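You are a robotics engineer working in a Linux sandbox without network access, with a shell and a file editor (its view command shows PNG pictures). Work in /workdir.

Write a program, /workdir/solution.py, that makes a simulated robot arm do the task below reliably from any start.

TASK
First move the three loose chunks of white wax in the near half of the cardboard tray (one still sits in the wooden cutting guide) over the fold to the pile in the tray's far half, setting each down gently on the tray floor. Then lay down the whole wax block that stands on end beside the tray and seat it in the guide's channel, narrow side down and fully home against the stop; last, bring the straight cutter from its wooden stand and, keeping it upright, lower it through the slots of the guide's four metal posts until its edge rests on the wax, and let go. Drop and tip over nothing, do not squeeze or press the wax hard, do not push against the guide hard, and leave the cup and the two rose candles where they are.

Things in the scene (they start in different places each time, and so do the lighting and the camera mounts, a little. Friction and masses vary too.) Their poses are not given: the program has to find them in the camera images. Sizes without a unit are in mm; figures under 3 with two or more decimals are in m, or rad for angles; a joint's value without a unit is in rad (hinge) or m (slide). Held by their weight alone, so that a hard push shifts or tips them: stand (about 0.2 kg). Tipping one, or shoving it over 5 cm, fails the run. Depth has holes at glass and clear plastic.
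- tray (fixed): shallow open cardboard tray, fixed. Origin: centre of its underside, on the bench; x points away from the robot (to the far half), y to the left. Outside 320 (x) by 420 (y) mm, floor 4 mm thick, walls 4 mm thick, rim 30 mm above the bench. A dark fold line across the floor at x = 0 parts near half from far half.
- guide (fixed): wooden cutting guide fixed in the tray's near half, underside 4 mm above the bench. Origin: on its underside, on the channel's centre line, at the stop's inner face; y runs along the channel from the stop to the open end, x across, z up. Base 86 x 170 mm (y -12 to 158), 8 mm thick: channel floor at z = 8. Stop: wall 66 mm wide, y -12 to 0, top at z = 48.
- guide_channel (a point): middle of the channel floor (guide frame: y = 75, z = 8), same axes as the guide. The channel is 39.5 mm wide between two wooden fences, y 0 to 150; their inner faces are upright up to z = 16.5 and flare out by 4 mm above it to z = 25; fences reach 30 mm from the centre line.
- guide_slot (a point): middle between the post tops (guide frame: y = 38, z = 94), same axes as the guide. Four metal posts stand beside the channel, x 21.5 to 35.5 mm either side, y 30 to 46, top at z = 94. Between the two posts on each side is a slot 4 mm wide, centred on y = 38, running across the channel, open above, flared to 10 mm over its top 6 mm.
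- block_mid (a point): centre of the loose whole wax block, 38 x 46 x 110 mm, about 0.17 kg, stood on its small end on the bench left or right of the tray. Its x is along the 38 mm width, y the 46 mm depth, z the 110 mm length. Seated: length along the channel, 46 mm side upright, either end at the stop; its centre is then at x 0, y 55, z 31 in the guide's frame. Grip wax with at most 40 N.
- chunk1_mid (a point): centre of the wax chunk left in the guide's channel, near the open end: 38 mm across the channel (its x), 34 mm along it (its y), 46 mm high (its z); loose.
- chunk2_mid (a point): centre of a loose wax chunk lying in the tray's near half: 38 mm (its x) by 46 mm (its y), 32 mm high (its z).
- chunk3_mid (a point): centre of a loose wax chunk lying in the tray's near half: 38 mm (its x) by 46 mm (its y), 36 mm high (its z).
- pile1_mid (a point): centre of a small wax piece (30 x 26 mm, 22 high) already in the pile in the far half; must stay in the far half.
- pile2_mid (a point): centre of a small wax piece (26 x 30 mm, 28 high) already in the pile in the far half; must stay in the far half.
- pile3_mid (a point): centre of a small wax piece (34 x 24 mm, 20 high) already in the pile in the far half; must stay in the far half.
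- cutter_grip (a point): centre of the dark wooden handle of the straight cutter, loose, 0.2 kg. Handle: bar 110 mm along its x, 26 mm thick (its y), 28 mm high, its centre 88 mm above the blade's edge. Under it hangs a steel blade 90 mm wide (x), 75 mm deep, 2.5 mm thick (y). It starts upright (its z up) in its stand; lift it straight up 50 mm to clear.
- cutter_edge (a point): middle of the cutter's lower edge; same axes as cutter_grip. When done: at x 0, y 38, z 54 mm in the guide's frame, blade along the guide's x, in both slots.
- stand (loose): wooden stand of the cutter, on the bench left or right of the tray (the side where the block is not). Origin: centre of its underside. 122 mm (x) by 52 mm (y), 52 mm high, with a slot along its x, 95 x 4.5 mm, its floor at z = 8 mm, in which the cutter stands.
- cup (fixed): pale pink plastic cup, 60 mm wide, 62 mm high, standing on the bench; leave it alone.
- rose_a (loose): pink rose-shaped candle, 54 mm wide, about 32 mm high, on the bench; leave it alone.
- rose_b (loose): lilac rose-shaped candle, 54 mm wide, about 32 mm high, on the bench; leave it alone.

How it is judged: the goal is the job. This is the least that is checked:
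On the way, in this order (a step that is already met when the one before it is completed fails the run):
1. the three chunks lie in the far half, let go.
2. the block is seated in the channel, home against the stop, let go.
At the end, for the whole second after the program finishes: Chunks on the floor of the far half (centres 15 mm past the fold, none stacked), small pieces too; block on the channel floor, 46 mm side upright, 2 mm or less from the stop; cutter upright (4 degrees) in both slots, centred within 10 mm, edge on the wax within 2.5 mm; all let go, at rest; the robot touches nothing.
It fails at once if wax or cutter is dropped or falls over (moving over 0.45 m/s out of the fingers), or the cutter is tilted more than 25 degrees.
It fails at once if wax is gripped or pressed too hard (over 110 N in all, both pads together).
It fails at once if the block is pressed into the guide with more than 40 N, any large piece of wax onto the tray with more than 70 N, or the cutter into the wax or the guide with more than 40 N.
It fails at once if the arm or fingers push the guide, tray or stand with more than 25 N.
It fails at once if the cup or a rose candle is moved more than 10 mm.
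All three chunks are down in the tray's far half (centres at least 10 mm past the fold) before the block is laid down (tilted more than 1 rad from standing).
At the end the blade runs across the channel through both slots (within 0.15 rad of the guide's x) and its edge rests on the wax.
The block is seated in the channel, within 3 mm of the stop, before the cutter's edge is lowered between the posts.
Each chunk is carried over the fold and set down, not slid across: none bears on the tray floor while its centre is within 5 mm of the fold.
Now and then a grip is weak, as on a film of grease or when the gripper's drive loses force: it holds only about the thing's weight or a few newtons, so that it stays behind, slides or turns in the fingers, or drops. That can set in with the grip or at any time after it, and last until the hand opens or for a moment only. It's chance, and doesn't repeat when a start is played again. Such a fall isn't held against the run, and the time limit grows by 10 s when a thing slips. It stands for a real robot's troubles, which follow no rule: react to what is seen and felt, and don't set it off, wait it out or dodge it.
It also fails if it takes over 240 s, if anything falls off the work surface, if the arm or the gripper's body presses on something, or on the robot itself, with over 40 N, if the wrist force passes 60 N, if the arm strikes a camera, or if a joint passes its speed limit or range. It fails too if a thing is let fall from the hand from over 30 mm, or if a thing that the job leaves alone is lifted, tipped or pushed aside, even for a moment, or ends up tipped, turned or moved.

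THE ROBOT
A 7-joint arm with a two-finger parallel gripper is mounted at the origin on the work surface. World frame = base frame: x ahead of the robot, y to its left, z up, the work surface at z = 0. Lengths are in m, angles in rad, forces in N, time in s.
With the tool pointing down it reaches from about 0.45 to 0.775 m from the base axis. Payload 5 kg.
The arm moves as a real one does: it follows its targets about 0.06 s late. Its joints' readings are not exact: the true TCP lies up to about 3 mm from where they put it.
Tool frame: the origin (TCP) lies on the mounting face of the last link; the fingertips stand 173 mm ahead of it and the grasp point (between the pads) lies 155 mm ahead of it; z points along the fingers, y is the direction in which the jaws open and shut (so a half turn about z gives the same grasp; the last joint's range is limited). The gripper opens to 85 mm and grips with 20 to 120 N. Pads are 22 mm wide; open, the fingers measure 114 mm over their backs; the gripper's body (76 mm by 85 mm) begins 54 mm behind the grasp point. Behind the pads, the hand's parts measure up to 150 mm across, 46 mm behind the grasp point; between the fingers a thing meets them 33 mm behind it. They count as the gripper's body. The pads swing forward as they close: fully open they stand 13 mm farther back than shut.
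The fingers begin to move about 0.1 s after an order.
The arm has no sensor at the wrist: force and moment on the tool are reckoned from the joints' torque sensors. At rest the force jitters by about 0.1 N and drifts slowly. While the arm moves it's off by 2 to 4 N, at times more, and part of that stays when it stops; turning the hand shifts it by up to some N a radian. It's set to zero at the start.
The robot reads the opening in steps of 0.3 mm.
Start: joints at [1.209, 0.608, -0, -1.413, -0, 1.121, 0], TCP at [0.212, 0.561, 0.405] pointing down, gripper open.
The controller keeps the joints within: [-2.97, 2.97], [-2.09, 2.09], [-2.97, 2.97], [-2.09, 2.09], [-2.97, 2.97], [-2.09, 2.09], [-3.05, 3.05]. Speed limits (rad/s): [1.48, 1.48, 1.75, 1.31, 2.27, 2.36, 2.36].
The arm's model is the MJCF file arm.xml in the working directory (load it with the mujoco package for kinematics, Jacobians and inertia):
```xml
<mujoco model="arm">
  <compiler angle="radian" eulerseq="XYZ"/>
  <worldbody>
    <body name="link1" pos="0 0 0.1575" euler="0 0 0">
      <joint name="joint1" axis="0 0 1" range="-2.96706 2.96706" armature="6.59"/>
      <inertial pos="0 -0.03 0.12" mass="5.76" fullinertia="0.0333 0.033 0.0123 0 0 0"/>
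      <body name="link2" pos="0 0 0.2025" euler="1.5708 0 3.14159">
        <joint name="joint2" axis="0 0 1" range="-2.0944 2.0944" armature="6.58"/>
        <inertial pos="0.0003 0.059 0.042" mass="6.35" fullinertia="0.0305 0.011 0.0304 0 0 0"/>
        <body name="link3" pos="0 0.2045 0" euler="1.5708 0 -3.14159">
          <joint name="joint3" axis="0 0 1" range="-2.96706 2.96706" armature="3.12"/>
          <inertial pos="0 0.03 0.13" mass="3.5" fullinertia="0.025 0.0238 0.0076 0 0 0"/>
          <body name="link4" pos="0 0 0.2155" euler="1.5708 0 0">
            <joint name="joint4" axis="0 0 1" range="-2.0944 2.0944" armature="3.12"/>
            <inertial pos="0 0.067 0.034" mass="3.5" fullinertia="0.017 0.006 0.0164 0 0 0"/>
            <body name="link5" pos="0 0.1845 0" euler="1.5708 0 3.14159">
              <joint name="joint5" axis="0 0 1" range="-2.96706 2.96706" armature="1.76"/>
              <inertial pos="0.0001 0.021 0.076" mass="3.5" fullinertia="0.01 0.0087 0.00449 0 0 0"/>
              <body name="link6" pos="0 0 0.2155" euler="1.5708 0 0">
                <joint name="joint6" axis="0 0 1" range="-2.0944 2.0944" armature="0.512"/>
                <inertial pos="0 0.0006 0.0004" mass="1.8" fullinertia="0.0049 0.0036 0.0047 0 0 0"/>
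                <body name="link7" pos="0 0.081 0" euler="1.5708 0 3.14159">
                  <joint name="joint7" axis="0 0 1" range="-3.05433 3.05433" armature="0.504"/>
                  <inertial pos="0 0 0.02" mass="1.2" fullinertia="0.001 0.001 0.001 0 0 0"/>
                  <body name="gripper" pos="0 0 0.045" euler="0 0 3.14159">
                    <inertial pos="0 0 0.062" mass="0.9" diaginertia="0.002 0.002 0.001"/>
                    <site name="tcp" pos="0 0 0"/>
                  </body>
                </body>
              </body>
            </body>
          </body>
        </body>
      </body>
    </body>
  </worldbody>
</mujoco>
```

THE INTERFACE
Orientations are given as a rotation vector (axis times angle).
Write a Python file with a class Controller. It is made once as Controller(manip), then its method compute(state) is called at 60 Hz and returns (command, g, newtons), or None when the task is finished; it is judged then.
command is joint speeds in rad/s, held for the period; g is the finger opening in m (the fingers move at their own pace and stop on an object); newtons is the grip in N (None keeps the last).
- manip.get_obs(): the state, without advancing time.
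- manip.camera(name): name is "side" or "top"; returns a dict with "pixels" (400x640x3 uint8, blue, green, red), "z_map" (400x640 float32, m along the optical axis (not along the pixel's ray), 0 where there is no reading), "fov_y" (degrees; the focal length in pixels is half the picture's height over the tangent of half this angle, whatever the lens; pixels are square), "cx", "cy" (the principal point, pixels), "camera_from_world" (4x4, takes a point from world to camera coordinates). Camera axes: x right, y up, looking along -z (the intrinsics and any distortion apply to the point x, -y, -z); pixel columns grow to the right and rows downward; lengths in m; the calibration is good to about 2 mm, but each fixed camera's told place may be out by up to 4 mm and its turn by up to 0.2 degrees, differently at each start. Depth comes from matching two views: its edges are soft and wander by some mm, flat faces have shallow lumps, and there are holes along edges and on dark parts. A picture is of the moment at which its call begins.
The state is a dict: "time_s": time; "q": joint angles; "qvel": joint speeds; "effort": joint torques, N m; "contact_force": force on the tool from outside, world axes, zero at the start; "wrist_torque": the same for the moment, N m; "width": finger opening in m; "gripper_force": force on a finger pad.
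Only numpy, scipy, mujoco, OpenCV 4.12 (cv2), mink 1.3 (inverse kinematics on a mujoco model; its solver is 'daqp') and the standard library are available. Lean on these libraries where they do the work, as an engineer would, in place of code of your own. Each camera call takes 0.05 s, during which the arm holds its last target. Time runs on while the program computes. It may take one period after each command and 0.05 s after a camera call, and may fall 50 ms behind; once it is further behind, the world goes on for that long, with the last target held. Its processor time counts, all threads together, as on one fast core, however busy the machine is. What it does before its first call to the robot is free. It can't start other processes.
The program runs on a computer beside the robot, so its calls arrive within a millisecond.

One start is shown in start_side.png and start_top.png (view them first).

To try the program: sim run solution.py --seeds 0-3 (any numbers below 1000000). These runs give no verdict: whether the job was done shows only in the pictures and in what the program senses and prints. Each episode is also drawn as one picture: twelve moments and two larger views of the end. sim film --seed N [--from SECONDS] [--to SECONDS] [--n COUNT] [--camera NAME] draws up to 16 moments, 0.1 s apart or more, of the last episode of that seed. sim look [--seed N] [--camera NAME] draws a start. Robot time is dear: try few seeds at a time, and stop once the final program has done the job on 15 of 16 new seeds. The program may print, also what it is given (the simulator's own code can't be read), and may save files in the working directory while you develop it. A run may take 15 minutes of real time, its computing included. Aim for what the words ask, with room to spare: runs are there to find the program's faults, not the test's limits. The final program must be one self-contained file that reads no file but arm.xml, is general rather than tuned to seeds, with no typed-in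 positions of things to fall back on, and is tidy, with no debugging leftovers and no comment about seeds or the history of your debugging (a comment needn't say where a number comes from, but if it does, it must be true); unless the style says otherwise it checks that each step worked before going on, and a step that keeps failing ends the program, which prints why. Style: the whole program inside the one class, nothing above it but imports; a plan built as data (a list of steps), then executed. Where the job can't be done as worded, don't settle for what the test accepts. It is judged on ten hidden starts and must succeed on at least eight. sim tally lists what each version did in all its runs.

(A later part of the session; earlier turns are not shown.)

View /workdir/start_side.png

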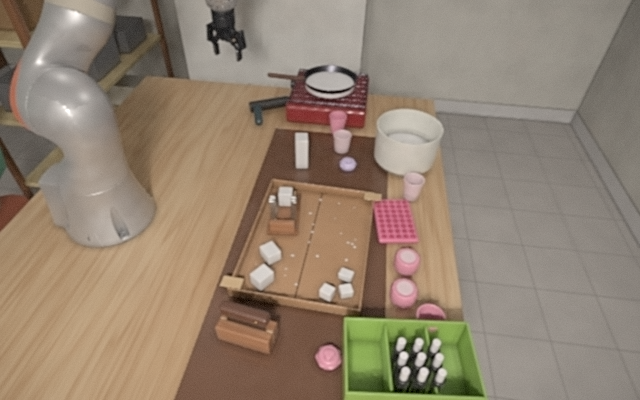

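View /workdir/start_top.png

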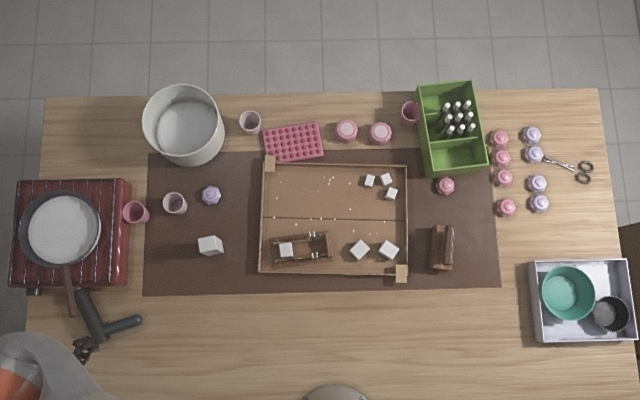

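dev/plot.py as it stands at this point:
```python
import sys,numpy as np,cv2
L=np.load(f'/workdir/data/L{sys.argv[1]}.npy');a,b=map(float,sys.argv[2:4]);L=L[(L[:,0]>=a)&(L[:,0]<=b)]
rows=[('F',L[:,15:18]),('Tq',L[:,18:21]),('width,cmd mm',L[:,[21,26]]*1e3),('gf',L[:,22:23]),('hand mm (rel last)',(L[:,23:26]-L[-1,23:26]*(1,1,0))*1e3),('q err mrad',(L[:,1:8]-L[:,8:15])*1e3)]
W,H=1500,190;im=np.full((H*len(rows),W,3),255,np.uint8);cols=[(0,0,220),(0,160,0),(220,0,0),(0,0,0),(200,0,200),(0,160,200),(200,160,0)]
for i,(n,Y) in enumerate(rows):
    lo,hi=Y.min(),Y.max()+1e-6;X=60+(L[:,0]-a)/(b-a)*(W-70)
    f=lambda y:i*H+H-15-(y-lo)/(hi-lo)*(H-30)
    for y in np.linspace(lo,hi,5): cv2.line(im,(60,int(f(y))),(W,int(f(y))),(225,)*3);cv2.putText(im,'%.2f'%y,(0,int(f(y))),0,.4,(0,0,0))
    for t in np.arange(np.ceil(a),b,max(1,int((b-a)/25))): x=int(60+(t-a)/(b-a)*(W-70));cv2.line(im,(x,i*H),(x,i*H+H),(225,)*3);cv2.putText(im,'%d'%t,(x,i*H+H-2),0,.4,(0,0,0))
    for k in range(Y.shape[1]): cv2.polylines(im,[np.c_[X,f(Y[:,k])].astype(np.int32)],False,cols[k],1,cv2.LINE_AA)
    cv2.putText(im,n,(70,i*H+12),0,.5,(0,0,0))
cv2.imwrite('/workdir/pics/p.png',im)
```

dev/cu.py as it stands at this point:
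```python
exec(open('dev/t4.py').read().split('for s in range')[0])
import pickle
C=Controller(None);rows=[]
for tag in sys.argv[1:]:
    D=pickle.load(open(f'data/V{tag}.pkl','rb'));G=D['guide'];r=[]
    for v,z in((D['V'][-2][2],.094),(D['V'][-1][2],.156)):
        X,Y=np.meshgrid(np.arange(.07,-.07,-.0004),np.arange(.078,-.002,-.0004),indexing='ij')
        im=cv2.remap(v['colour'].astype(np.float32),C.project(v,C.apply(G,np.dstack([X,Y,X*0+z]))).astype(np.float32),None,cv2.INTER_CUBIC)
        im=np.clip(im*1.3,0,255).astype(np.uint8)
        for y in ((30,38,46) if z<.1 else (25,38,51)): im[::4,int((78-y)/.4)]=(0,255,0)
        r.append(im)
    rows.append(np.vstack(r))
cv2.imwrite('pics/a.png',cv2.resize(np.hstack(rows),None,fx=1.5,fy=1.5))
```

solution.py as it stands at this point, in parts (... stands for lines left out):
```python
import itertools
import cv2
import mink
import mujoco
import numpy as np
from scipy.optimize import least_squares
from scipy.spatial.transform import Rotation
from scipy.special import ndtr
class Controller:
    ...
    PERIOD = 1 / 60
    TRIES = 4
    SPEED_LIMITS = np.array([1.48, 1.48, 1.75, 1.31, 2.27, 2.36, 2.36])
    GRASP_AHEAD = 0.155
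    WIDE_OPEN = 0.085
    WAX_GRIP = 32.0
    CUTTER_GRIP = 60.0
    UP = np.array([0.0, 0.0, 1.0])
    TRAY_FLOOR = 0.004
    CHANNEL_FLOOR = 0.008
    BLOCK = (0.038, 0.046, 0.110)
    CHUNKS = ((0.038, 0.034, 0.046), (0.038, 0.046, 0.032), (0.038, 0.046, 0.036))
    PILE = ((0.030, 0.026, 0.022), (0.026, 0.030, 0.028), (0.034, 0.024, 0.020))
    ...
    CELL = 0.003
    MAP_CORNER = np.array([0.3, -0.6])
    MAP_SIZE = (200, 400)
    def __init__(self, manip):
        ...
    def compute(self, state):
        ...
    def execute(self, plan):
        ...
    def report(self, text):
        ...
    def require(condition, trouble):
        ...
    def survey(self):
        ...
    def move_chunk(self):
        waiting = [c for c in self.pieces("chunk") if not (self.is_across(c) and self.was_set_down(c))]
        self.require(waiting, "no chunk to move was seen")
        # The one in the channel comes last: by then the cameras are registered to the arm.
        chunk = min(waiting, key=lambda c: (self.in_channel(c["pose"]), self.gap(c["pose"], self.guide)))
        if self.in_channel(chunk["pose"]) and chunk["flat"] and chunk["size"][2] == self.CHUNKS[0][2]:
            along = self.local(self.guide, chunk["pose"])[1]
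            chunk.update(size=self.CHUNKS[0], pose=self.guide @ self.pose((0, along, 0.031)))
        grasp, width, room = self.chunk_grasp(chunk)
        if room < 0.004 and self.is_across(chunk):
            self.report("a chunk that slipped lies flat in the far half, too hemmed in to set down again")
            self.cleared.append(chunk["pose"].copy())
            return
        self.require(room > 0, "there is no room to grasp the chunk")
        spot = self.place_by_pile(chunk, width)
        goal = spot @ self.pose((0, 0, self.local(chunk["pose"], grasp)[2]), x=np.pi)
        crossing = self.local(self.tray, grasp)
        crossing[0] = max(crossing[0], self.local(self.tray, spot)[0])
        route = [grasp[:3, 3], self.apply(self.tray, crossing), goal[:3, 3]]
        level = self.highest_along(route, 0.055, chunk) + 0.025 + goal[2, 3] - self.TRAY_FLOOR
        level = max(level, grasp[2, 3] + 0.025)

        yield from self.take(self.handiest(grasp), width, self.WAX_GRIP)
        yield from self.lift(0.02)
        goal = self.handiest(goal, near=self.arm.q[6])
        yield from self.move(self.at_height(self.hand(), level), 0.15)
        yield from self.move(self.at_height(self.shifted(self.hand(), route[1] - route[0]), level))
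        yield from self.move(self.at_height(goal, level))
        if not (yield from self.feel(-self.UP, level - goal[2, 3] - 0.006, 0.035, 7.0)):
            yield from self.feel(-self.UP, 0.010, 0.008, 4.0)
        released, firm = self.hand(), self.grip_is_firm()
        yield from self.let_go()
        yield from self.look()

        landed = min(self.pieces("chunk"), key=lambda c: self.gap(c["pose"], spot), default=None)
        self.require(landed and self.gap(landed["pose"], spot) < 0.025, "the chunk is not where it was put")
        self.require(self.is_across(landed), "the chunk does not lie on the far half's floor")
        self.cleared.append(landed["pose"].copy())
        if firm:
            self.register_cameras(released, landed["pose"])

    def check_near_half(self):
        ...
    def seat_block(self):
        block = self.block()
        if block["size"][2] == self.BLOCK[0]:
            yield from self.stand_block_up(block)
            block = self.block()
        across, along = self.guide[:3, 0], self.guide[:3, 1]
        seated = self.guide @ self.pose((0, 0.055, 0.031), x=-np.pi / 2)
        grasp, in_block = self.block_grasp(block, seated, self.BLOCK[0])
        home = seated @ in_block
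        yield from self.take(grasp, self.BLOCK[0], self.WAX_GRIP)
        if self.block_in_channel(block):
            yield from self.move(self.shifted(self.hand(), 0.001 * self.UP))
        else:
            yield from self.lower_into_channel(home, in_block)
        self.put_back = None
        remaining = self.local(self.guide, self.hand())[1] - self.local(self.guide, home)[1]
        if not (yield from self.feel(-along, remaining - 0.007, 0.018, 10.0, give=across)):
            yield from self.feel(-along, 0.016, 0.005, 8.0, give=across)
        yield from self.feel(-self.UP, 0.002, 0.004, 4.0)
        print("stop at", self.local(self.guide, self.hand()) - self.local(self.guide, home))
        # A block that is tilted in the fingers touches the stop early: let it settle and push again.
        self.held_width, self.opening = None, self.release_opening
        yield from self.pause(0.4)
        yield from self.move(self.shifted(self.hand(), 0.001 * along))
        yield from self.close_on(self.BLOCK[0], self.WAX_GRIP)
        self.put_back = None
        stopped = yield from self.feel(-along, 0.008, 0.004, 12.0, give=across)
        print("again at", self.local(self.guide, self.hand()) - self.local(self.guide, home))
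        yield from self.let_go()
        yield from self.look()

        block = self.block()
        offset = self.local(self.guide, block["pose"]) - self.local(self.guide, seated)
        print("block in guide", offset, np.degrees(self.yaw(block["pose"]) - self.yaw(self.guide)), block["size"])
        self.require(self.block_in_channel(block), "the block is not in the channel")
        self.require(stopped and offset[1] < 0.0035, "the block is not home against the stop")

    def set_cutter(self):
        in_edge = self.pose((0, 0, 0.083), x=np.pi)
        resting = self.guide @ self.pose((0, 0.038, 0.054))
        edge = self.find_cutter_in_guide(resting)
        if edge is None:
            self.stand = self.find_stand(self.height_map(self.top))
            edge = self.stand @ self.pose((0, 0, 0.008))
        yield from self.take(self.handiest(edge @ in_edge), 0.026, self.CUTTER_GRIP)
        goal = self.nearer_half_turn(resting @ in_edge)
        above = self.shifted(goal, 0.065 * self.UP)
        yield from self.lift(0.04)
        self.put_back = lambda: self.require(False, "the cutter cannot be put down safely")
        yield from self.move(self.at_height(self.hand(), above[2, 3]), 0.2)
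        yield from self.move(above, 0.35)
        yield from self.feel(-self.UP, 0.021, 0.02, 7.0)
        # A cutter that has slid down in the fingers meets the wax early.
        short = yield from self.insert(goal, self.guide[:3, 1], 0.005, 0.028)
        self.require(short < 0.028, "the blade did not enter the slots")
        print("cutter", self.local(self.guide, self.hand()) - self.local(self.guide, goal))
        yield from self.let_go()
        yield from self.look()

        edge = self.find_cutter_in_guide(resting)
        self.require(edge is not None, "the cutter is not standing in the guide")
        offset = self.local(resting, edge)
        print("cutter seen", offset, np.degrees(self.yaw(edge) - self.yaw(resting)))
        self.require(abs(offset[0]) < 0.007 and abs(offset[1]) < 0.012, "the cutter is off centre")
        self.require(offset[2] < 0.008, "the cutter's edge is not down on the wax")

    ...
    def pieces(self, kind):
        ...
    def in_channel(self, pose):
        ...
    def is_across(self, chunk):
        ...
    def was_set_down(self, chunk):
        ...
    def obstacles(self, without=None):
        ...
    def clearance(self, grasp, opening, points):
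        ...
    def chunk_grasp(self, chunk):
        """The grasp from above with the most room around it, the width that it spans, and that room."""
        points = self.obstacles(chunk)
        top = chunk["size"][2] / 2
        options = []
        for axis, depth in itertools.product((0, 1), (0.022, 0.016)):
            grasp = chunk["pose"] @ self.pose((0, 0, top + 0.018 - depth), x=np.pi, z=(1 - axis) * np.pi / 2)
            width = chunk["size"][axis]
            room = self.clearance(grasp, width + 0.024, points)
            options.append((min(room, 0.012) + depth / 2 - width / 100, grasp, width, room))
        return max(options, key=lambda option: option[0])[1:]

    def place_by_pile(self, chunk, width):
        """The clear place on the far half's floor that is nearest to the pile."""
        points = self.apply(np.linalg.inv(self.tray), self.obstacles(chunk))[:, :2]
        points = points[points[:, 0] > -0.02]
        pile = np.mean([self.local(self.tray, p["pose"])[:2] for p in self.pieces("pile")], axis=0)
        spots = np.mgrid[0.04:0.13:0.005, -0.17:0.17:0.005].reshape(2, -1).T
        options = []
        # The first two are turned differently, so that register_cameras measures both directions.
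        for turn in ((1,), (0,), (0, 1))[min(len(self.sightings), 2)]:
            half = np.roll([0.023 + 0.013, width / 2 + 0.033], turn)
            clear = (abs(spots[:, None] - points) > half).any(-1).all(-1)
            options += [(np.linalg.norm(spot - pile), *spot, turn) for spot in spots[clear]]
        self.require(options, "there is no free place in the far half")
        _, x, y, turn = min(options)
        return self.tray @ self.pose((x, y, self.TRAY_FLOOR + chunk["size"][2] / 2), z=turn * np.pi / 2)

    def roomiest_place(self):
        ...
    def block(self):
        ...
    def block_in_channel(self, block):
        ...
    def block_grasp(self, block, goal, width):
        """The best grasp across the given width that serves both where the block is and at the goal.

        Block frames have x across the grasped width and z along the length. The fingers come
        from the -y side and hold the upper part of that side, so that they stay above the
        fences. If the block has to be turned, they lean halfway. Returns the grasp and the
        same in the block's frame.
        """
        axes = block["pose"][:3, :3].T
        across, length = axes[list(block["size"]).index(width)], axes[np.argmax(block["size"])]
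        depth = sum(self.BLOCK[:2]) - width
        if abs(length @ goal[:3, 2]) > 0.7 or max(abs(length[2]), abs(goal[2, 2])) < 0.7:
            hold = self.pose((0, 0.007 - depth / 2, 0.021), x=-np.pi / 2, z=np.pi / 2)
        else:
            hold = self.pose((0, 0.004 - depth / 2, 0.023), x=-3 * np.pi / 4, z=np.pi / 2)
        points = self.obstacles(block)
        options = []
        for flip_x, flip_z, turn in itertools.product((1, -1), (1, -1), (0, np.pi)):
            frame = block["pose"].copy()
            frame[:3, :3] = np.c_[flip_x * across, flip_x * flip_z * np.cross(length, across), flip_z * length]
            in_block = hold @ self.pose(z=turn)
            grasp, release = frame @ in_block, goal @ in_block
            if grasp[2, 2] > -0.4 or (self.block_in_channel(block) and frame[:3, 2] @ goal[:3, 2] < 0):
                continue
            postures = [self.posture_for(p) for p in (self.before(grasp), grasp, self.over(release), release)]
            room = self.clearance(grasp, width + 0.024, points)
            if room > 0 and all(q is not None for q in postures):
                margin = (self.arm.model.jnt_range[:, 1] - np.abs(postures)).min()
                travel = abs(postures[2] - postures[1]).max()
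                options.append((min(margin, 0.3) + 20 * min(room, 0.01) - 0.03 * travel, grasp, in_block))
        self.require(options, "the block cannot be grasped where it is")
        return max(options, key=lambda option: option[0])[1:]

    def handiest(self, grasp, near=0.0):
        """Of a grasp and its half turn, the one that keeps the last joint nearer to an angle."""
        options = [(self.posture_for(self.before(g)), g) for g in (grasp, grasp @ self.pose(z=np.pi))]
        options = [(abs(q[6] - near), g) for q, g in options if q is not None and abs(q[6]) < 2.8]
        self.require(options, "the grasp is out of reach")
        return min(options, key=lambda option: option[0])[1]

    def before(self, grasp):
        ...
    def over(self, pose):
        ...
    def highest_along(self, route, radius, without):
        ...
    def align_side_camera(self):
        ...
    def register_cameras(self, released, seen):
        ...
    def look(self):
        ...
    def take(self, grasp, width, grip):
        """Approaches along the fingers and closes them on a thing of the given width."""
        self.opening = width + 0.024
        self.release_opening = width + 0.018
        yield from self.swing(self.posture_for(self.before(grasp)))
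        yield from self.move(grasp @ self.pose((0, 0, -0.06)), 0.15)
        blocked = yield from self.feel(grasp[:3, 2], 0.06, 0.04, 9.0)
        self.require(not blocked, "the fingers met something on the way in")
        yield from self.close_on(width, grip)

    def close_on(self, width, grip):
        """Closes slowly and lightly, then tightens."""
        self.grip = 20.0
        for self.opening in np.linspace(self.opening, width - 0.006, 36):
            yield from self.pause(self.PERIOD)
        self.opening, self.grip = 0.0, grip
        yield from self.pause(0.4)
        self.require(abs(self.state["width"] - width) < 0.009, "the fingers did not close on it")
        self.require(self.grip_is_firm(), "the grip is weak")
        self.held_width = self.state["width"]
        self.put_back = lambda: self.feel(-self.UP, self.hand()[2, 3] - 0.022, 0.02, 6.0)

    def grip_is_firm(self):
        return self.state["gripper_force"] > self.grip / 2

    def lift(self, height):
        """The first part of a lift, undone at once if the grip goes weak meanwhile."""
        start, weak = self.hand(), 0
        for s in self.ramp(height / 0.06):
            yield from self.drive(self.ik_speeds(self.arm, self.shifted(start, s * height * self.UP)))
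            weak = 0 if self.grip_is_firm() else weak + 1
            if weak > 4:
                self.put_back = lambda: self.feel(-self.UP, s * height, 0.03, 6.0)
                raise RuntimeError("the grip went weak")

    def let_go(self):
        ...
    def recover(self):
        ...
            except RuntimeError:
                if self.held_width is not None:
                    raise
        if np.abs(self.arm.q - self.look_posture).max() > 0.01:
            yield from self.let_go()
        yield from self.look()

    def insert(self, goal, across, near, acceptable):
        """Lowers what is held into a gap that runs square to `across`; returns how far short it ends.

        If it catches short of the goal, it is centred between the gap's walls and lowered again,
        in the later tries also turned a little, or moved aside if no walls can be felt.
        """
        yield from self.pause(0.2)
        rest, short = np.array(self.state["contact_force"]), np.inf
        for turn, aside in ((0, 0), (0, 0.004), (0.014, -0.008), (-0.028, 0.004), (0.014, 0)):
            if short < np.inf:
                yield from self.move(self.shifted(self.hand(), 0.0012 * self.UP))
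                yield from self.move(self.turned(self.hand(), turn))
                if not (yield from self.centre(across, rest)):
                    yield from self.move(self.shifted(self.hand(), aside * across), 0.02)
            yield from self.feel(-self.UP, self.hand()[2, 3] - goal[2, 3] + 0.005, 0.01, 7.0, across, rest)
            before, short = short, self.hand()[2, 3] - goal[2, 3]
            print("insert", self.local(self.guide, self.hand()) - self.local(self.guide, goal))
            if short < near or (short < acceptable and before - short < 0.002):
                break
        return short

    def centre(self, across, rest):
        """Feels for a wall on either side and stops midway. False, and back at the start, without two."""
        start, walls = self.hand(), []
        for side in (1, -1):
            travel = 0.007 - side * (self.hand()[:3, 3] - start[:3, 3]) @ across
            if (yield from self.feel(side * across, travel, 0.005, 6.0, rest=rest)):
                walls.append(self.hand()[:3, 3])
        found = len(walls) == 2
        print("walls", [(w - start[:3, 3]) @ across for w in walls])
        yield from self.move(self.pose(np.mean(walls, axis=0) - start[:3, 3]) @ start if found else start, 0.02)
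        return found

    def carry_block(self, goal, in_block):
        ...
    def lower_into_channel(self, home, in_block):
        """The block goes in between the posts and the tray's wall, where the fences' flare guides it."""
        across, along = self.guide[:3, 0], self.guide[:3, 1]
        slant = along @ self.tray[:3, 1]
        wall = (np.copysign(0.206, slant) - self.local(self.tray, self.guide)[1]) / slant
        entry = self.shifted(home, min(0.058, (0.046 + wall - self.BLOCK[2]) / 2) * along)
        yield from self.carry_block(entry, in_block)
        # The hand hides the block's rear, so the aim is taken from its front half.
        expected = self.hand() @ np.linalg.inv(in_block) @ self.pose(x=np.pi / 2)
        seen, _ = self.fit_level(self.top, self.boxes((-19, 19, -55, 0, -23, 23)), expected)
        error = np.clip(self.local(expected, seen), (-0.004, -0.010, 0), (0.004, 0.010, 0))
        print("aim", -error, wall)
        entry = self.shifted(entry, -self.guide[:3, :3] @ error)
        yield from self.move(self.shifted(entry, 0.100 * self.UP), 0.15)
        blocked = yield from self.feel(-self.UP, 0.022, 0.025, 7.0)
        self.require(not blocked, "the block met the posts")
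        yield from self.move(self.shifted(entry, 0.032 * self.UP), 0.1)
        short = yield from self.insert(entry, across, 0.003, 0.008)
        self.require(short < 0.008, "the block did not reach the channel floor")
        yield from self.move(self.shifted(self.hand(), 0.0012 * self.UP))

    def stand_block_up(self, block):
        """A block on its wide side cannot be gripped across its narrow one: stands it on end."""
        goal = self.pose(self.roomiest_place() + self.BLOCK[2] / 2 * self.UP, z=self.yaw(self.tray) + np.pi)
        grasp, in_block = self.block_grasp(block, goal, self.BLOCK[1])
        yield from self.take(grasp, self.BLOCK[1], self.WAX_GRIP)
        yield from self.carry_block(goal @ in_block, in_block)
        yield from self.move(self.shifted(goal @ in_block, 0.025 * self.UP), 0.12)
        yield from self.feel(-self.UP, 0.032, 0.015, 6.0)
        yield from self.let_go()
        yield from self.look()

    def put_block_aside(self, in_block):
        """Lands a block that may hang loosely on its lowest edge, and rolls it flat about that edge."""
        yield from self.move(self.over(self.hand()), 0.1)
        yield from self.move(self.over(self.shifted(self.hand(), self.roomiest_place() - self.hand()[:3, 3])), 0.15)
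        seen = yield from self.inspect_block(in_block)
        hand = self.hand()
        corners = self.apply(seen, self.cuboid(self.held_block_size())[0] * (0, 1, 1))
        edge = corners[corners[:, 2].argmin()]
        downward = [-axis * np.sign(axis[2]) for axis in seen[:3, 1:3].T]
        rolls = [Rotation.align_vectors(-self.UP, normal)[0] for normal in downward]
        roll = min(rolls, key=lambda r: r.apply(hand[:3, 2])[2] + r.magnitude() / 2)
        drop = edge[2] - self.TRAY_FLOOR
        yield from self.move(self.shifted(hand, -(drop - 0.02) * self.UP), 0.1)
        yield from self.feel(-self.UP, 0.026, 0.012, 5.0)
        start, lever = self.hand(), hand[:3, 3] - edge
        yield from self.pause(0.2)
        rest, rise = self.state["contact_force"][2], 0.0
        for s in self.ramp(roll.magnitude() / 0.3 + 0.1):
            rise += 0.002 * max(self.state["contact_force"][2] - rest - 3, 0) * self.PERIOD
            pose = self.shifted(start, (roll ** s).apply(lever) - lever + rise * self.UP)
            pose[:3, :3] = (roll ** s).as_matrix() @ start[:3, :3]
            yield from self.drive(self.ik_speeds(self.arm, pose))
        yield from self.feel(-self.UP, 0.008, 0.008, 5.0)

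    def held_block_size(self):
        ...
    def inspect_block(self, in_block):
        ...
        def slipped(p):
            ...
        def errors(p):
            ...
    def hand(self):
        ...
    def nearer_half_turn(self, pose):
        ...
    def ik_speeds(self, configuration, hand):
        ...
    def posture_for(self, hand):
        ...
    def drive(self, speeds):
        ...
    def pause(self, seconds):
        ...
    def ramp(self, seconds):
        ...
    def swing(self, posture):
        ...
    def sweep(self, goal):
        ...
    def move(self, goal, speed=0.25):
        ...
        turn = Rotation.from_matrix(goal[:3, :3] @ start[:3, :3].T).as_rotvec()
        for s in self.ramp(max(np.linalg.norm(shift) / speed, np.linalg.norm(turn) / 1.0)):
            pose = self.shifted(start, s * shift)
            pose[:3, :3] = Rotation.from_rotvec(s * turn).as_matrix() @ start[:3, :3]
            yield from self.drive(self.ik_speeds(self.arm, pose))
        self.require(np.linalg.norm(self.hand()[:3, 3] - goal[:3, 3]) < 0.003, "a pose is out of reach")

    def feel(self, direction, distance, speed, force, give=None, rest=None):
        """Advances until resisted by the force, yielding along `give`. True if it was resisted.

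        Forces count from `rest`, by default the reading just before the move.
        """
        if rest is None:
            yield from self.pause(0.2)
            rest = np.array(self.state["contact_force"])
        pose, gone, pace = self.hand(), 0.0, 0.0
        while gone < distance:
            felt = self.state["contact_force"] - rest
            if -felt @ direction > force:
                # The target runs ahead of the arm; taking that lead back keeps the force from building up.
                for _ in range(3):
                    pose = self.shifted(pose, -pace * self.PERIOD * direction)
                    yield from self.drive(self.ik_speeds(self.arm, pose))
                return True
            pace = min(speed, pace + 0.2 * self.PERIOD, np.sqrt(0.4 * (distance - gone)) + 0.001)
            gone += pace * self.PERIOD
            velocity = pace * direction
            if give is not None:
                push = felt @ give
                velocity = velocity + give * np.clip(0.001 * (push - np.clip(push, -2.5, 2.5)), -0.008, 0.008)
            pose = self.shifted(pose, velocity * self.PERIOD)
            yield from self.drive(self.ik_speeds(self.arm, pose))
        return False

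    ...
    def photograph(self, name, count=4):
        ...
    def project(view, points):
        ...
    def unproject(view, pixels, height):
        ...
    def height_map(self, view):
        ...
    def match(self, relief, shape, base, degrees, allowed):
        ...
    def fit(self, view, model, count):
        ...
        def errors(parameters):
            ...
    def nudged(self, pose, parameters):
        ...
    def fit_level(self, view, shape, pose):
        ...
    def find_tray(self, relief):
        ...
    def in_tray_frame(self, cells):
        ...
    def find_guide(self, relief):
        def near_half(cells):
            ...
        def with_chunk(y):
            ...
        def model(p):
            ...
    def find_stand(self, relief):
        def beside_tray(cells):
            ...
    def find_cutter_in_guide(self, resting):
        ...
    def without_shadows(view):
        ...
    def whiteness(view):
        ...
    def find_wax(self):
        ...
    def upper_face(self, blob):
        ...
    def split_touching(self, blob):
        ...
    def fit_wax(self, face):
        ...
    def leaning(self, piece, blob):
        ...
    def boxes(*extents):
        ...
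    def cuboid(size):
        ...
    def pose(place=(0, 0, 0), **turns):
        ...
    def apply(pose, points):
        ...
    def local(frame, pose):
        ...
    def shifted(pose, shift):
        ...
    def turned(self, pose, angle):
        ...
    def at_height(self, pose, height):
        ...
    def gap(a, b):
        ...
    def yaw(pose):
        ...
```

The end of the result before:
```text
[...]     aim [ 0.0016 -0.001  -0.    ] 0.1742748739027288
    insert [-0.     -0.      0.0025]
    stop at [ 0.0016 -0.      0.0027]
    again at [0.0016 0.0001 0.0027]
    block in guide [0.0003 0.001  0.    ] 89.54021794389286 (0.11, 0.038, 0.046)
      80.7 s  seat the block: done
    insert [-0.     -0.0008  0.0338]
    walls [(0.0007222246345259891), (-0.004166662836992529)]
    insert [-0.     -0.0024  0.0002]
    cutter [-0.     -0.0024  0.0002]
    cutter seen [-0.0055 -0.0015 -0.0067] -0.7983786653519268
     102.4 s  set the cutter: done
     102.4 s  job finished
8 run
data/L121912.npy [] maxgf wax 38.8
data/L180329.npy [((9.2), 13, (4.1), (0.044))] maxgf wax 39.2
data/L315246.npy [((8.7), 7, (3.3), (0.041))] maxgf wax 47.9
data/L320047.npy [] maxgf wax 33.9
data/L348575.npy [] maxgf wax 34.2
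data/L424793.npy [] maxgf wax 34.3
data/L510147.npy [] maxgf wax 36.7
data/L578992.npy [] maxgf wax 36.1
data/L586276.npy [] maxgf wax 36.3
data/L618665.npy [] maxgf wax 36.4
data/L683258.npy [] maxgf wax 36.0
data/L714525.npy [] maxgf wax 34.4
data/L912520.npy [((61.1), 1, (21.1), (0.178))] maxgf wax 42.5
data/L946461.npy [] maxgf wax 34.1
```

```bash
cd /workdir; python dev/plot.py 315246 7 11; cp pics/p.png pics/p1.png;  python - <<'E'
import numpy as np
np.set_printoptions(precision=1,suppress=True,linewidth=250)
for tag,t in(('348575',75.4),('714525',79.1),('180329',20),('180329',9.2),('578992',8.6),('578992',18.8),('315246',8.8)):
    L=np.load(f'data/L{tag}.npy');i=np.searchsorted(L[:,0],t);s=np.s_[i-45:i+15:3]
    print(tag,t);print(L[s,21]*1e3);print(L[s,22])
E
python dev/cu.py 180329 320047 946461 578992 424793
```

View /workdir/pics/p1.png

View /workdir/pics/a.png

```text
348575 75.4
[50.  48.2 46.1 44.  41.9 39.8 38.  37.5 37.5 37.5 37.5 37.7 37.7 37.7 37.7 37.7 37.7 39.3 46.1 53.4]
[ 0.   0.   0.   0.   0.   0.   7.7 32.2 32.4 32.4 32.3 16.   9.7  8.8  8.8  8.7  8.7  0.   0.   0. ]
714525 79.1
[50.8 48.7 46.6 44.5 42.7 40.6 38.5 37.7 37.5 37.5 37.5 37.5 37.7 37.7 37.7 37.7 37.7 37.7 43.8 51.1]
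[ 0.   0.   0.   0.   0.   0.   0.  20.4 34.  34.  34.  34.  15.1  8.6  7.8  7.7  7.7  7.7  0.   0. ]
180329 20
[55.5 52.9 50.3 47.9 45.3 42.7 40.1 37.7 37.5 37.5 37.5 37.2 37.7 38.  38.  38.  38.  38.  43.8 51.1]
[ 0.   0.   0.   0.   0.   0.   0.  15.  31.3 31.4 31.4 32.9 15.4  2.9  1.7  1.5  1.5  1.5  0.   0. ]
180329 9.2
[41.9 39.3 37.5 37.5 37.5 37.5 37.5 37.5 37.5 37.5 37.5 37.2 37.2 37.2 37.5 38.  38.  38.  38.  36.9]
[ 0.   0.  30.8 31.3 31.3 31.3 31.3 31.3 31.3 31.3 31.3 32.1 32.1 32.1 25.9  6.1  4.6  4.3  4.1 39.2]
578992 8.6
[54.5 51.9 49.3 46.6 44.  41.7 39.  37.5 37.2 37.2 37.2 37.2 37.7 38.  38.  38.  38.  38.  41.4 48.7]
[ 0.   0.   0.   0.   0.   0.   0.  19.5 31.4 31.5 31.5 33.3 15.1  3.2  1.4  1.2  1.2  1.2  0.   0. ]
578992 18.8
[54.8 52.1 49.5 46.9 44.3 41.9 39.3 37.5 37.5 37.5 37.5 37.5 37.7 37.7 37.7 37.7 37.7 39.3 46.1 53.4]
[ 0.   0.   0.   0.   0.   0.   0.  30.9 31.4 31.4 31.4 33.  15.6  8.9  8.2  8.1  8.1  0.   0.   0. ]
315246 8.8
[40.9 38.5 37.5 37.5 37.5 37.5 37.5 37.5 37.5 37.5 37.5 37.2 37.2 38.  38.  36.9 36.9 36.9 36.9 36.9]
[ 0.2  0.  31.2 31.4 31.4 31.4 31.4 31.4 31.4 31.4 31.3 32.1 32.1  6.9  3.6 39.  39.  39.  39.  39. ]
```

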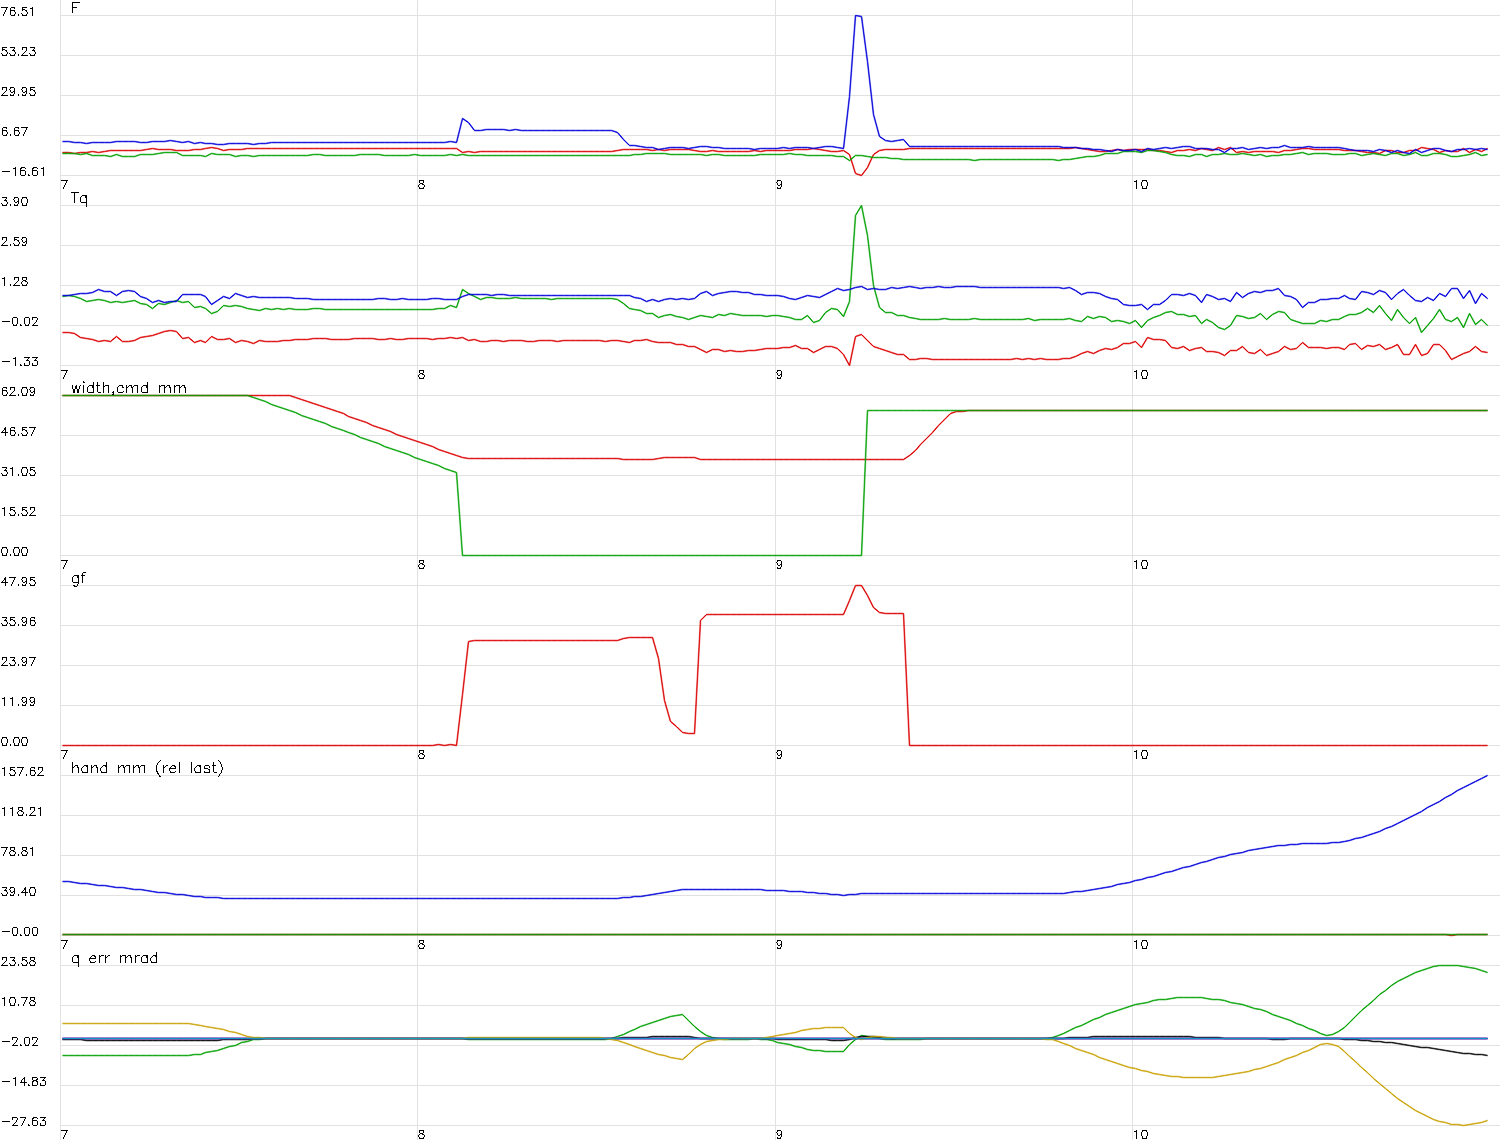

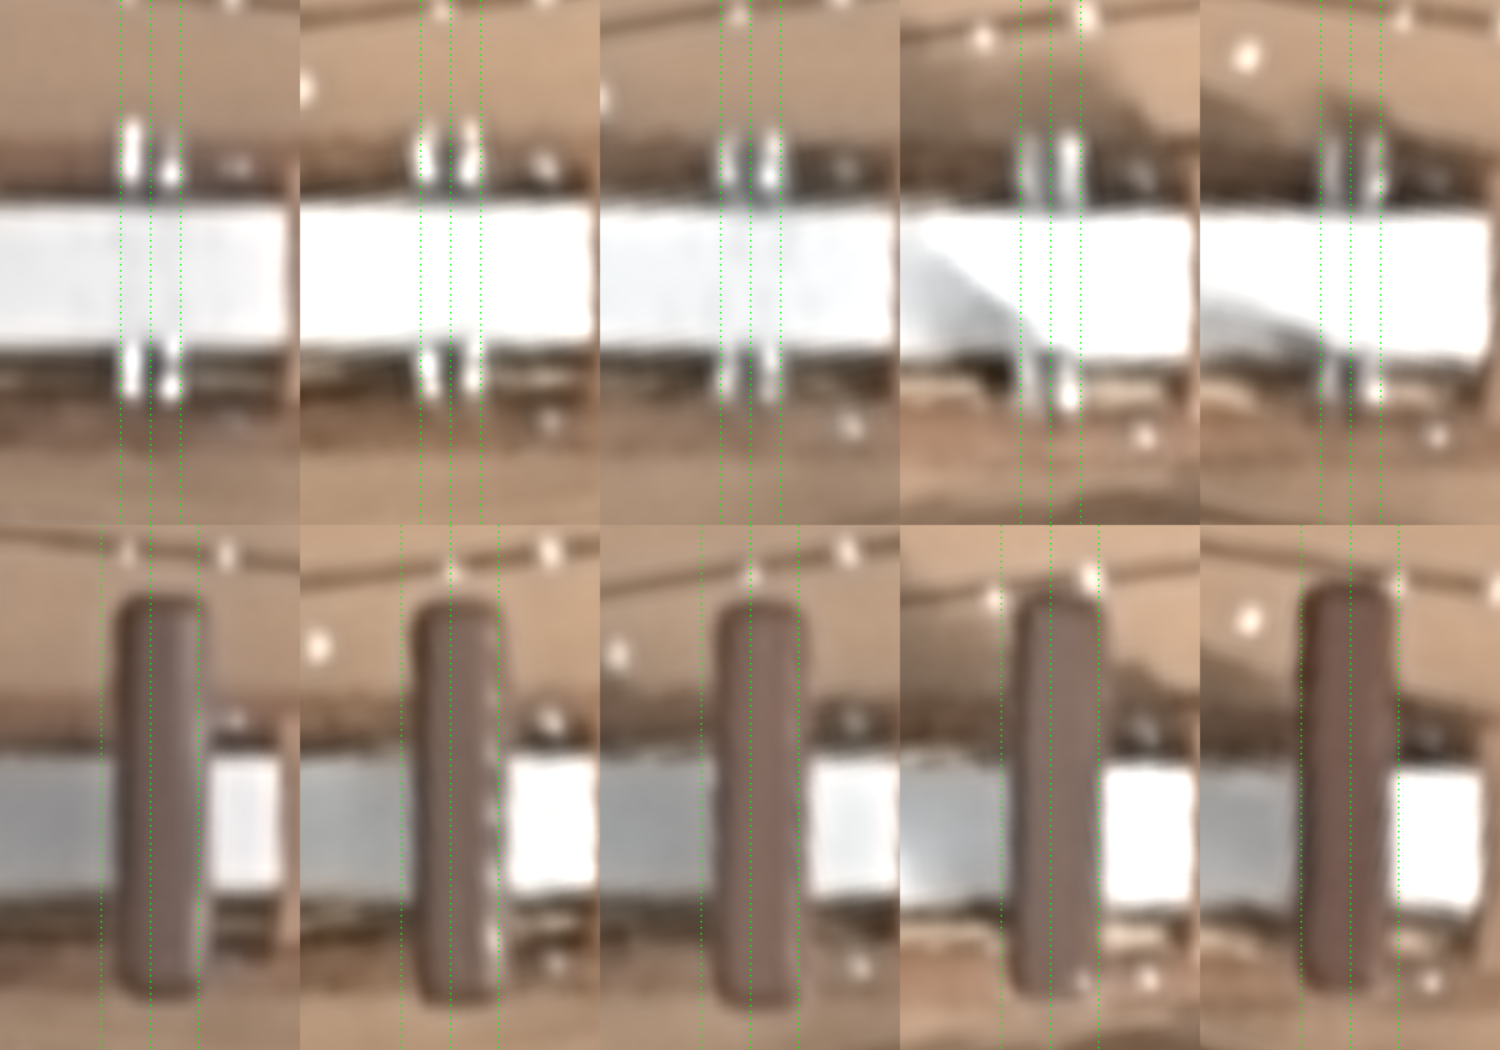

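```bash
cd /workdir; python - <<'E'
exec(open('dev/ed.py').read())
rep("    TRIES = 4\n","    TRIES = 5\n")
rep('''    UP = np''','''    # The arm is stiff: faster than this, a touch becomes a knock before it can be answered.
    TOUCH_SPEED = 0.012
    UP = np''')
rep('''        if not (yield from self.feel(-self.UP, level - goal[2, 3] - 0.006, 0.035, 7.0)):
            yield from self.feel(-self.UP, 0.010, 0.008, 4.0)
''','''        # A chunk that has slid down in the fingers meets the floor early.
        yield from self.move(self.shifted(goal, 0.024 * self.UP), 0.12)
        if not (yield from self.feel(-self.UP, 0.020, 6.0)):
            yield from self.feel(-self.UP, 0.008, 4.0, speed=0.006)
''')
rep("self.feel(-along, remaining - 0.007, 0.018, 10.0, give=across)","self.feel(-along, remaining - 0.007, 10.0, give=across)")
rep("self.feel(-along, 0.016, 0.005, 8.0, give=across)","self.feel(-along, 0.014, 8.0, speed=0.005, give=across)")
rep("self.feel(-self.UP, 0.002, 0.004, 4.0)","self.feel(-self.UP, 0.002, 4.0, speed=0.004)")
rep("self.feel(-along, 0.008, 0.004, 12.0, give=across)","self.feel(-along, 0.006, 10.0, speed=0.004, give=across)")
rep('''        yield from self.take(grasp, self.BLOCK[0], self.WAX_GRIP)
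        if self.block_in_channel(block):
            yield from self.move(self.shifted(self.hand(), 0.001 * self.UP))
        else:
''','''        if self.block_in_channel(block):
            yield from self.take(self.shifted(grasp, 0.003 * self.UP), self.BLOCK[0], self.WAX_GRIP)
            yield from self.move(self.shifted(self.hand(), 0.001 * self.UP))
        else:
            yield from self.take(grasp, self.BLOCK[0], self.WAX_GRIP)
''')
sec("        above = self.shifted(goal, 0.065",'''        print("cutter", ''','''        above, along = self.shifted(goal, 0.062 * self.UP), self.guide[:3, 1]
        yield from self.lift(0.04)
        self.put_back = lambda: self.require(False, "the cutter cannot be put down safely")
        yield from self.move(self.at_height(self.hand(), above[2, 3]), 0.2)
        yield from self.move(above, 0.35)
        # A cutter that has slid down in the fingers meets the wax early.
        short, rest = yield from self.insert(goal, along, 0.005, 0.028)
        self.require(short < 0.028, "the blade did not enter the slots")
        yield from self.move(self.shifted(self.hand(), 0.0012 * self.UP))
        self.require((yield from self.centre(along, rest)), "the blade is not between the posts")
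        yield from self.feel(-self.UP, 0.003, 4.0, speed=0.004)
''')
sec("        if abs(length @ goal[:3, 2]) > 0.7","        points = self.obstacles(block)",'''        holds = (self.pose((0, 0.004 - depth / 2, 0.023), x=-3 * np.pi / 4, z=np.pi / 2),
                 self.pose((0, 0.007 - depth / 2, 0.021), x=-np.pi / 2, z=np.pi / 2))
''')
sec("        options = []\n        for flip_x","    def handiest",'''        for hold in holds:
            options = []
            for flip_x, flip_z, turn in itertools.product((1, -1), (1, -1), (0, np.pi)):
                frame = block["pose"].copy()
                frame[:3, :3] = np.c_[flip_x * across, flip_x * flip_z * np.cross(length, across), flip_z * length]
                in_block = hold @ self.pose(z=turn)
                grasp, release = frame @ in_block, goal @ in_block
                wrong_end = self.block_in_channel(block) and frame[:3, 2] @ goal[:3, 2] < 0
                room = self.clearance(grasp, width + 0.024, points)
                if max(grasp[2, 2], release[2, 2]) > -0.4 or wrong_end or room <= 0:
                    continue
                postures = [self.posture_for(p) for p in (self.before(grasp), grasp, self.over(release), release)]
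                if all(q is not None for q in postures):
                    margin = (self.arm.model.jnt_range[:, 1] - np.abs(postures)).min()
                    travel = abs(postures[2] - postures[1]).max()
                    options.append((min(margin, 0.3) + 20 * min(room, 0.01) - 0.03 * travel, grasp, in_block))
            if options:
                return max(options, key=lambda option: option[0])[1:]
        raise RuntimeError("the block cannot be grasped where it is")

''')
rep('''        fences. If the block has to be turned, they lean halfway. Returns the grasp and the
        same in the block's frame.''','''        fences. They lean 45 degrees, which suits a standing and a lying block alike; a lying one
        may also be taken from straight above. Returns the grasp and the same in the block's frame.''')
sec("        yield from self.move(grasp @ self.pose((0, 0, -0.06))","    def grip_is_firm",'''        yield from self.move(grasp @ self.pose((0, 0, -0.06)), 0.15)
        yield from self.move(grasp @ self.pose((0, 0, -0.028)), 0.08)
        blocked = yield from self.feel(grasp[:3, 2], 0.028, 8.0, speed=0.016)
        self.require(not blocked, "the fingers met something on the way in")
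        yield from self.close_on(width, grip)

    def close_on(self, width, grip):
        """Closes slowly on the thing; opens and closes again if the grip turns out weak."""
        for _ in range(3):
            self.grip = grip
            for self.opening in np.linspace(self.opening, width - 0.006, 36):
                yield from self.pause(self.PERIOD)
            self.opening = 0.0
            yield from self.pause(0.4)
            self.require(abs(self.state["width"] - width) < 0.009, "the fingers did not close on it")
            if self.grip_is_firm():
                self.held_width = self.state["width"]
                self.put_back = lambda: self.feel(-self.UP, self.hand()[2, 3] - 0.024, 6.0)
                return
            self.report("the grip is weak; gripping again")
            self.opening = self.release_opening
            yield from self.pause(0.5)
        raise RuntimeError("the grip stays weak")

''')
rep("self.feel(-self.UP, s * height, 0.03, 6.0)","self.feel(-self.UP, s * height, 6.0)")
sec("    def insert(","    def centre(",'''    def insert(self, goal, across, near, acceptable):
        """Lowers what is held into a gap that runs square to `across`.

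        If it catches short of the goal, it is centred between the gap's walls, or moved aside if
        none can be felt, and lowered again; in the last tries it is also turned a little.
        Returns how far short it ends, and the force reading from before it touched anything.
        """
        yield from self.pause(0.2)
        rest, short = np.array(self.state["contact_force"]), np.inf
        for turn, aside in ((0, 0), (0, 0.0025), (0, -0.005), (0, 0.0025), (0.014, 0), (-0.028, 0)):
            if short < np.inf:
                yield from self.move(self.shifted(self.hand(), 0.0012 * self.UP))
                yield from self.move(self.turned(self.hand(), turn))
                if not (yield from self.centre(across, rest)):
                    yield from self.move(self.shifted(self.hand(), aside * across), 0.02)
            yield from self.feel(-self.UP, self.hand()[2, 3] - goal[2, 3] + 0.003, 7.0, give=across, rest=rest)
            before, short = short, self.hand()[2, 3] - goal[2, 3]
            print("insert", self.local(self.guide, self.hand()) - self.local(self.guide, goal))
            if short < near or (short < acceptable and before - short < 0.002):
                break
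        return short, rest

''')
rep("self.feel(side * across, travel, 0.005, 6.0, rest=rest)","self.feel(side * across, travel, 6.0, speed=0.005, rest=rest)")
rep("(-0.004, -0.010, 0), (0.004, 0.010, 0)","(-0.005, -0.010, 0), (0.005, 0.010, 0)")
rep("self.feel(-self.UP, 0.022, 0.025, 7.0)","self.feel(-self.UP, 0.020, 7.0)")
rep("short = yield from self.insert(entry","short, _ = yield from self.insert(entry")
rep("self.feel(-self.UP, 0.032, 0.015, 6.0)","self.feel(-self.UP, 0.032, 6.0)")
rep("self.feel(-self.UP, 0.026, 0.012, 5.0)","self.feel(-self.UP, 0.026, 5.0)")
rep("self.feel(-self.UP, 0.008, 0.008, 5.0)","self.feel(-self.UP, 0.008, 5.0, speed=0.006)")
rep("def feel(self, direction, distance, speed, force, give=None","def feel(self, direction, distance, force, speed=TOUCH_SPEED, give=None")
save()
E
grep -n "self.feel" solution.py
cat > dev/hang.py <<'E'
# development only: loosen the fingers during the first carry so the block swings, and make the first seating count as failed
src=open('/workdir/dev/log.py').read(); exec(src)
Base=Controller
class Controller(Base):
    n=0;k=0
    def sweep(s,g):
        yield from super().sweep(g)
        if s.n==0:
            s.n=1
            for w in np.linspace(.0365,.0384,40):
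                s.opening=w; yield from s.pause(.05)
                if s.state['gripper_force']<2.5: break
            yield from s.pause(.35)
            print('loosened',w,s.state['gripper_force']); s.opening=0; yield from s.pause(.4)
    def seat_block(s):
        yield from super().seat_block()
        if s.k==0: s.k=1; raise RuntimeError('forced retry')
E
cat > dev/flat.py <<'E'
# development only: first lay the block on its wide side in the tray; also force a cutter regrasp
src=open('/workdir/dev/log.py').read(); exec(src)
Base=Controller
class Controller(Base):
    n=0;k=0
    def seat_block(s):
        if s.n==0:
            s.n=1
            goal=s.pose(s.roomiest_place()+.019*s.UP,z=.3,x=-np.pi/2)
            g,ib=s.block_grasp(s.block(),goal,.046)
            yield from s.take(g,.046,32.);yield from s.carry_block(goal@ib,ib)
            yield from s.move(s.shifted(goal@ib,.02*s.UP),.1);yield from s.feel(-s.UP,.024,6.);yield from s.let_go();yield from s.look()
            print('laid',s.block())
        yield from super().seat_block()
    def set_cutter(s):
        yield from super().set_cutter()
        if s.k==0: s.k=1; raise RuntimeError('forced retry')
E
cat > dev/show.sh <<'E'
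grep -v -e '  side' -e shift -e 'survey' -e printed -e walls -e 'near half' $1 | sed 's/np.float64//g; s/peaks (.*limit)//'
E
sim run dev/hang.py --seeds 7 > dev/r2.txt; sim run dev/flat.py --seeds 8 >> dev/r2.txt; sh dev/show.sh dev/r2.txt
```

```text
173:        if not (yield from self.feel(-self.UP, 0.020, 6.0)):
174:            yield from self.feel(-self.UP, 0.008, 4.0, speed=0.006)
208:        if not (yield from self.feel(-along, remaining - 0.007, 10.0, give=across)):
209:            yield from self.feel(-along, 0.014, 8.0, speed=0.005, give=across)
210:        yield from self.feel(-self.UP, 0.002, 4.0, speed=0.004)
218:        stopped = yield from self.feel(-along, 0.006, 10.0, speed=0.004, give=across)
248:        yield from self.feel(-self.UP, 0.003, 4.0, speed=0.004)
437:        blocked = yield from self.feel(grasp[:3, 2], 0.028, 8.0, speed=0.016)
452:                self.put_back = lambda: self.feel(-self.UP, self.hand()[2, 3] - 0.024, 6.0)
469:                self.put_back = lambda: self.feel(-self.UP, s * height, 6.0)
506:            yield from self.feel(-self.UP, self.hand()[2, 3] - goal[2, 3] + 0.003, 7.0, give=across, rest=rest)
518:            if (yield from self.feel(side * across, travel, 6.0, speed=0.005, rest=rest)):
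552:        blocked = yield from self.feel(-self.UP, 0.020, 7.0)
566:        yield from self.feel(-self.UP, 0.032, 6.0)
583:        yield from self.feel(-self.UP, 0.026, 5.0)
592:        yield from self.feel(-self.UP, 0.008, 5.0, speed=0.006)
seed 7: ran (158.47 s, 6.7 s of it while the program computed)
  : {'wrist_N': 31.23, 'joint_speed': 0.7}
    tag 348575
      19.5 s  move the first chunk: done
      37.3 s  move the second chunk: done
      55.0 s  move the third chunk: done
    loosened 0.038156410256410256 0.0
      67.2 s  seat the block: it slipped out of the fingers
    in hand [ 0.     -0.0002  0.0047] 2.4775338102684423
    aim [ 0.0009 -0.001  -0.    ] 0.177527149756249
    insert [ 0.0003 -0.      0.0137]
    insert [ 0.0034 -0.      0.0079]
    insert [ 0.0041 -0.      0.0078]
    stop at [0.005  0.0471 0.0085]
    again at [0.005  0.042  0.0085]
    block in guide [0.0008 0.0431 0.    ] -0.4625522185929637 (0.038, 0.11, 0.046)
      97.5 s  seat the block: the block is not home against the stop
    stop at [0.0007 0.0009 0.0035]
    again at [0.0007 0.0012 0.0035]
    block in guide [-0.0003  0.0008  0.    ] 0.12248383501731964 (0.038, 0.11, 0.046)
     117.4 s  seat the block: forced retry
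    stop at [-0.0004  0.0003  0.0039]
    again at [-0.0004  0.0006  0.0039]
    block in guide [-0.0003  0.0008  0.    ] 0.1379331863039177 (0.038, 0.11, 0.046)
     133.0 s  seat the block: done
    insert [-0.      0.      0.0339]
    insert [-0.     -0.0008 -0.0001]
    cutter [-0.     -0.0004  0.    ]
    cutter seen [-0.004  -0.0008 -0.0048] -0.49254193969311255
     156.5 s  set the cutter: done
     156.5 s  job finished
seed 7 drawn, picture: /workdir/pics/film_30_7.png
1 run
seed 8: ran (135.87 s, 6.86 s of it while the program computed)
  : {'wrist_N': 19.35, 'joint_speed': 0.7}
    tag 714525
      19.8 s  move the first chunk: done
      37.5 s  move the second chunk: done
      54.7 s  move the third chunk: done
      54.7 s  seat the block: the block cannot be grasped where it is
    in hand [ 0.      0.0046 -0.0007] 0.4736613069851166
    aim [ 0.0024 -0.0014 -0.    ] 0.1849709532451074
    insert [ 0.0003 -0.      0.0129]
    insert [ 0.0013 -0.      0.0043]
    insert [ 0.0014 -0.      0.0044]
    stop at [ 0.0038 -0.0001  0.0045]
    again at [0.0038 0.0001 0.0045]
    block in guide [0.0003 0.0004 0.    ] -0.46213298806178965 (0.038, 0.11, 0.046)
      89.3 s  seat the block: done
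    insert [-0.     -0.0011  0.0361]
    insert [-0.      0.0009 -0.0001]
    cutter [-0.      0.0008  0.0002]
    cutter seen [ 0.0023  0.0043 -0.0059] -1.3629150376216914
     111.7 s  set the cutter: forced retry
    insert [-0.      0.0006  0.0291]
    insert [-0.      0.0021 -0.003 ]
    cutter [-0.      0.0018 -0.0042]
    cutter seen [-0.0036  0.006  -0.0047] -0.41161600819426425
     133.6 s  set the cutter: done
     133.6 s  job finished
seed 8 drawn, picture: /workdir/pics/film_31_8.png
1 run
```

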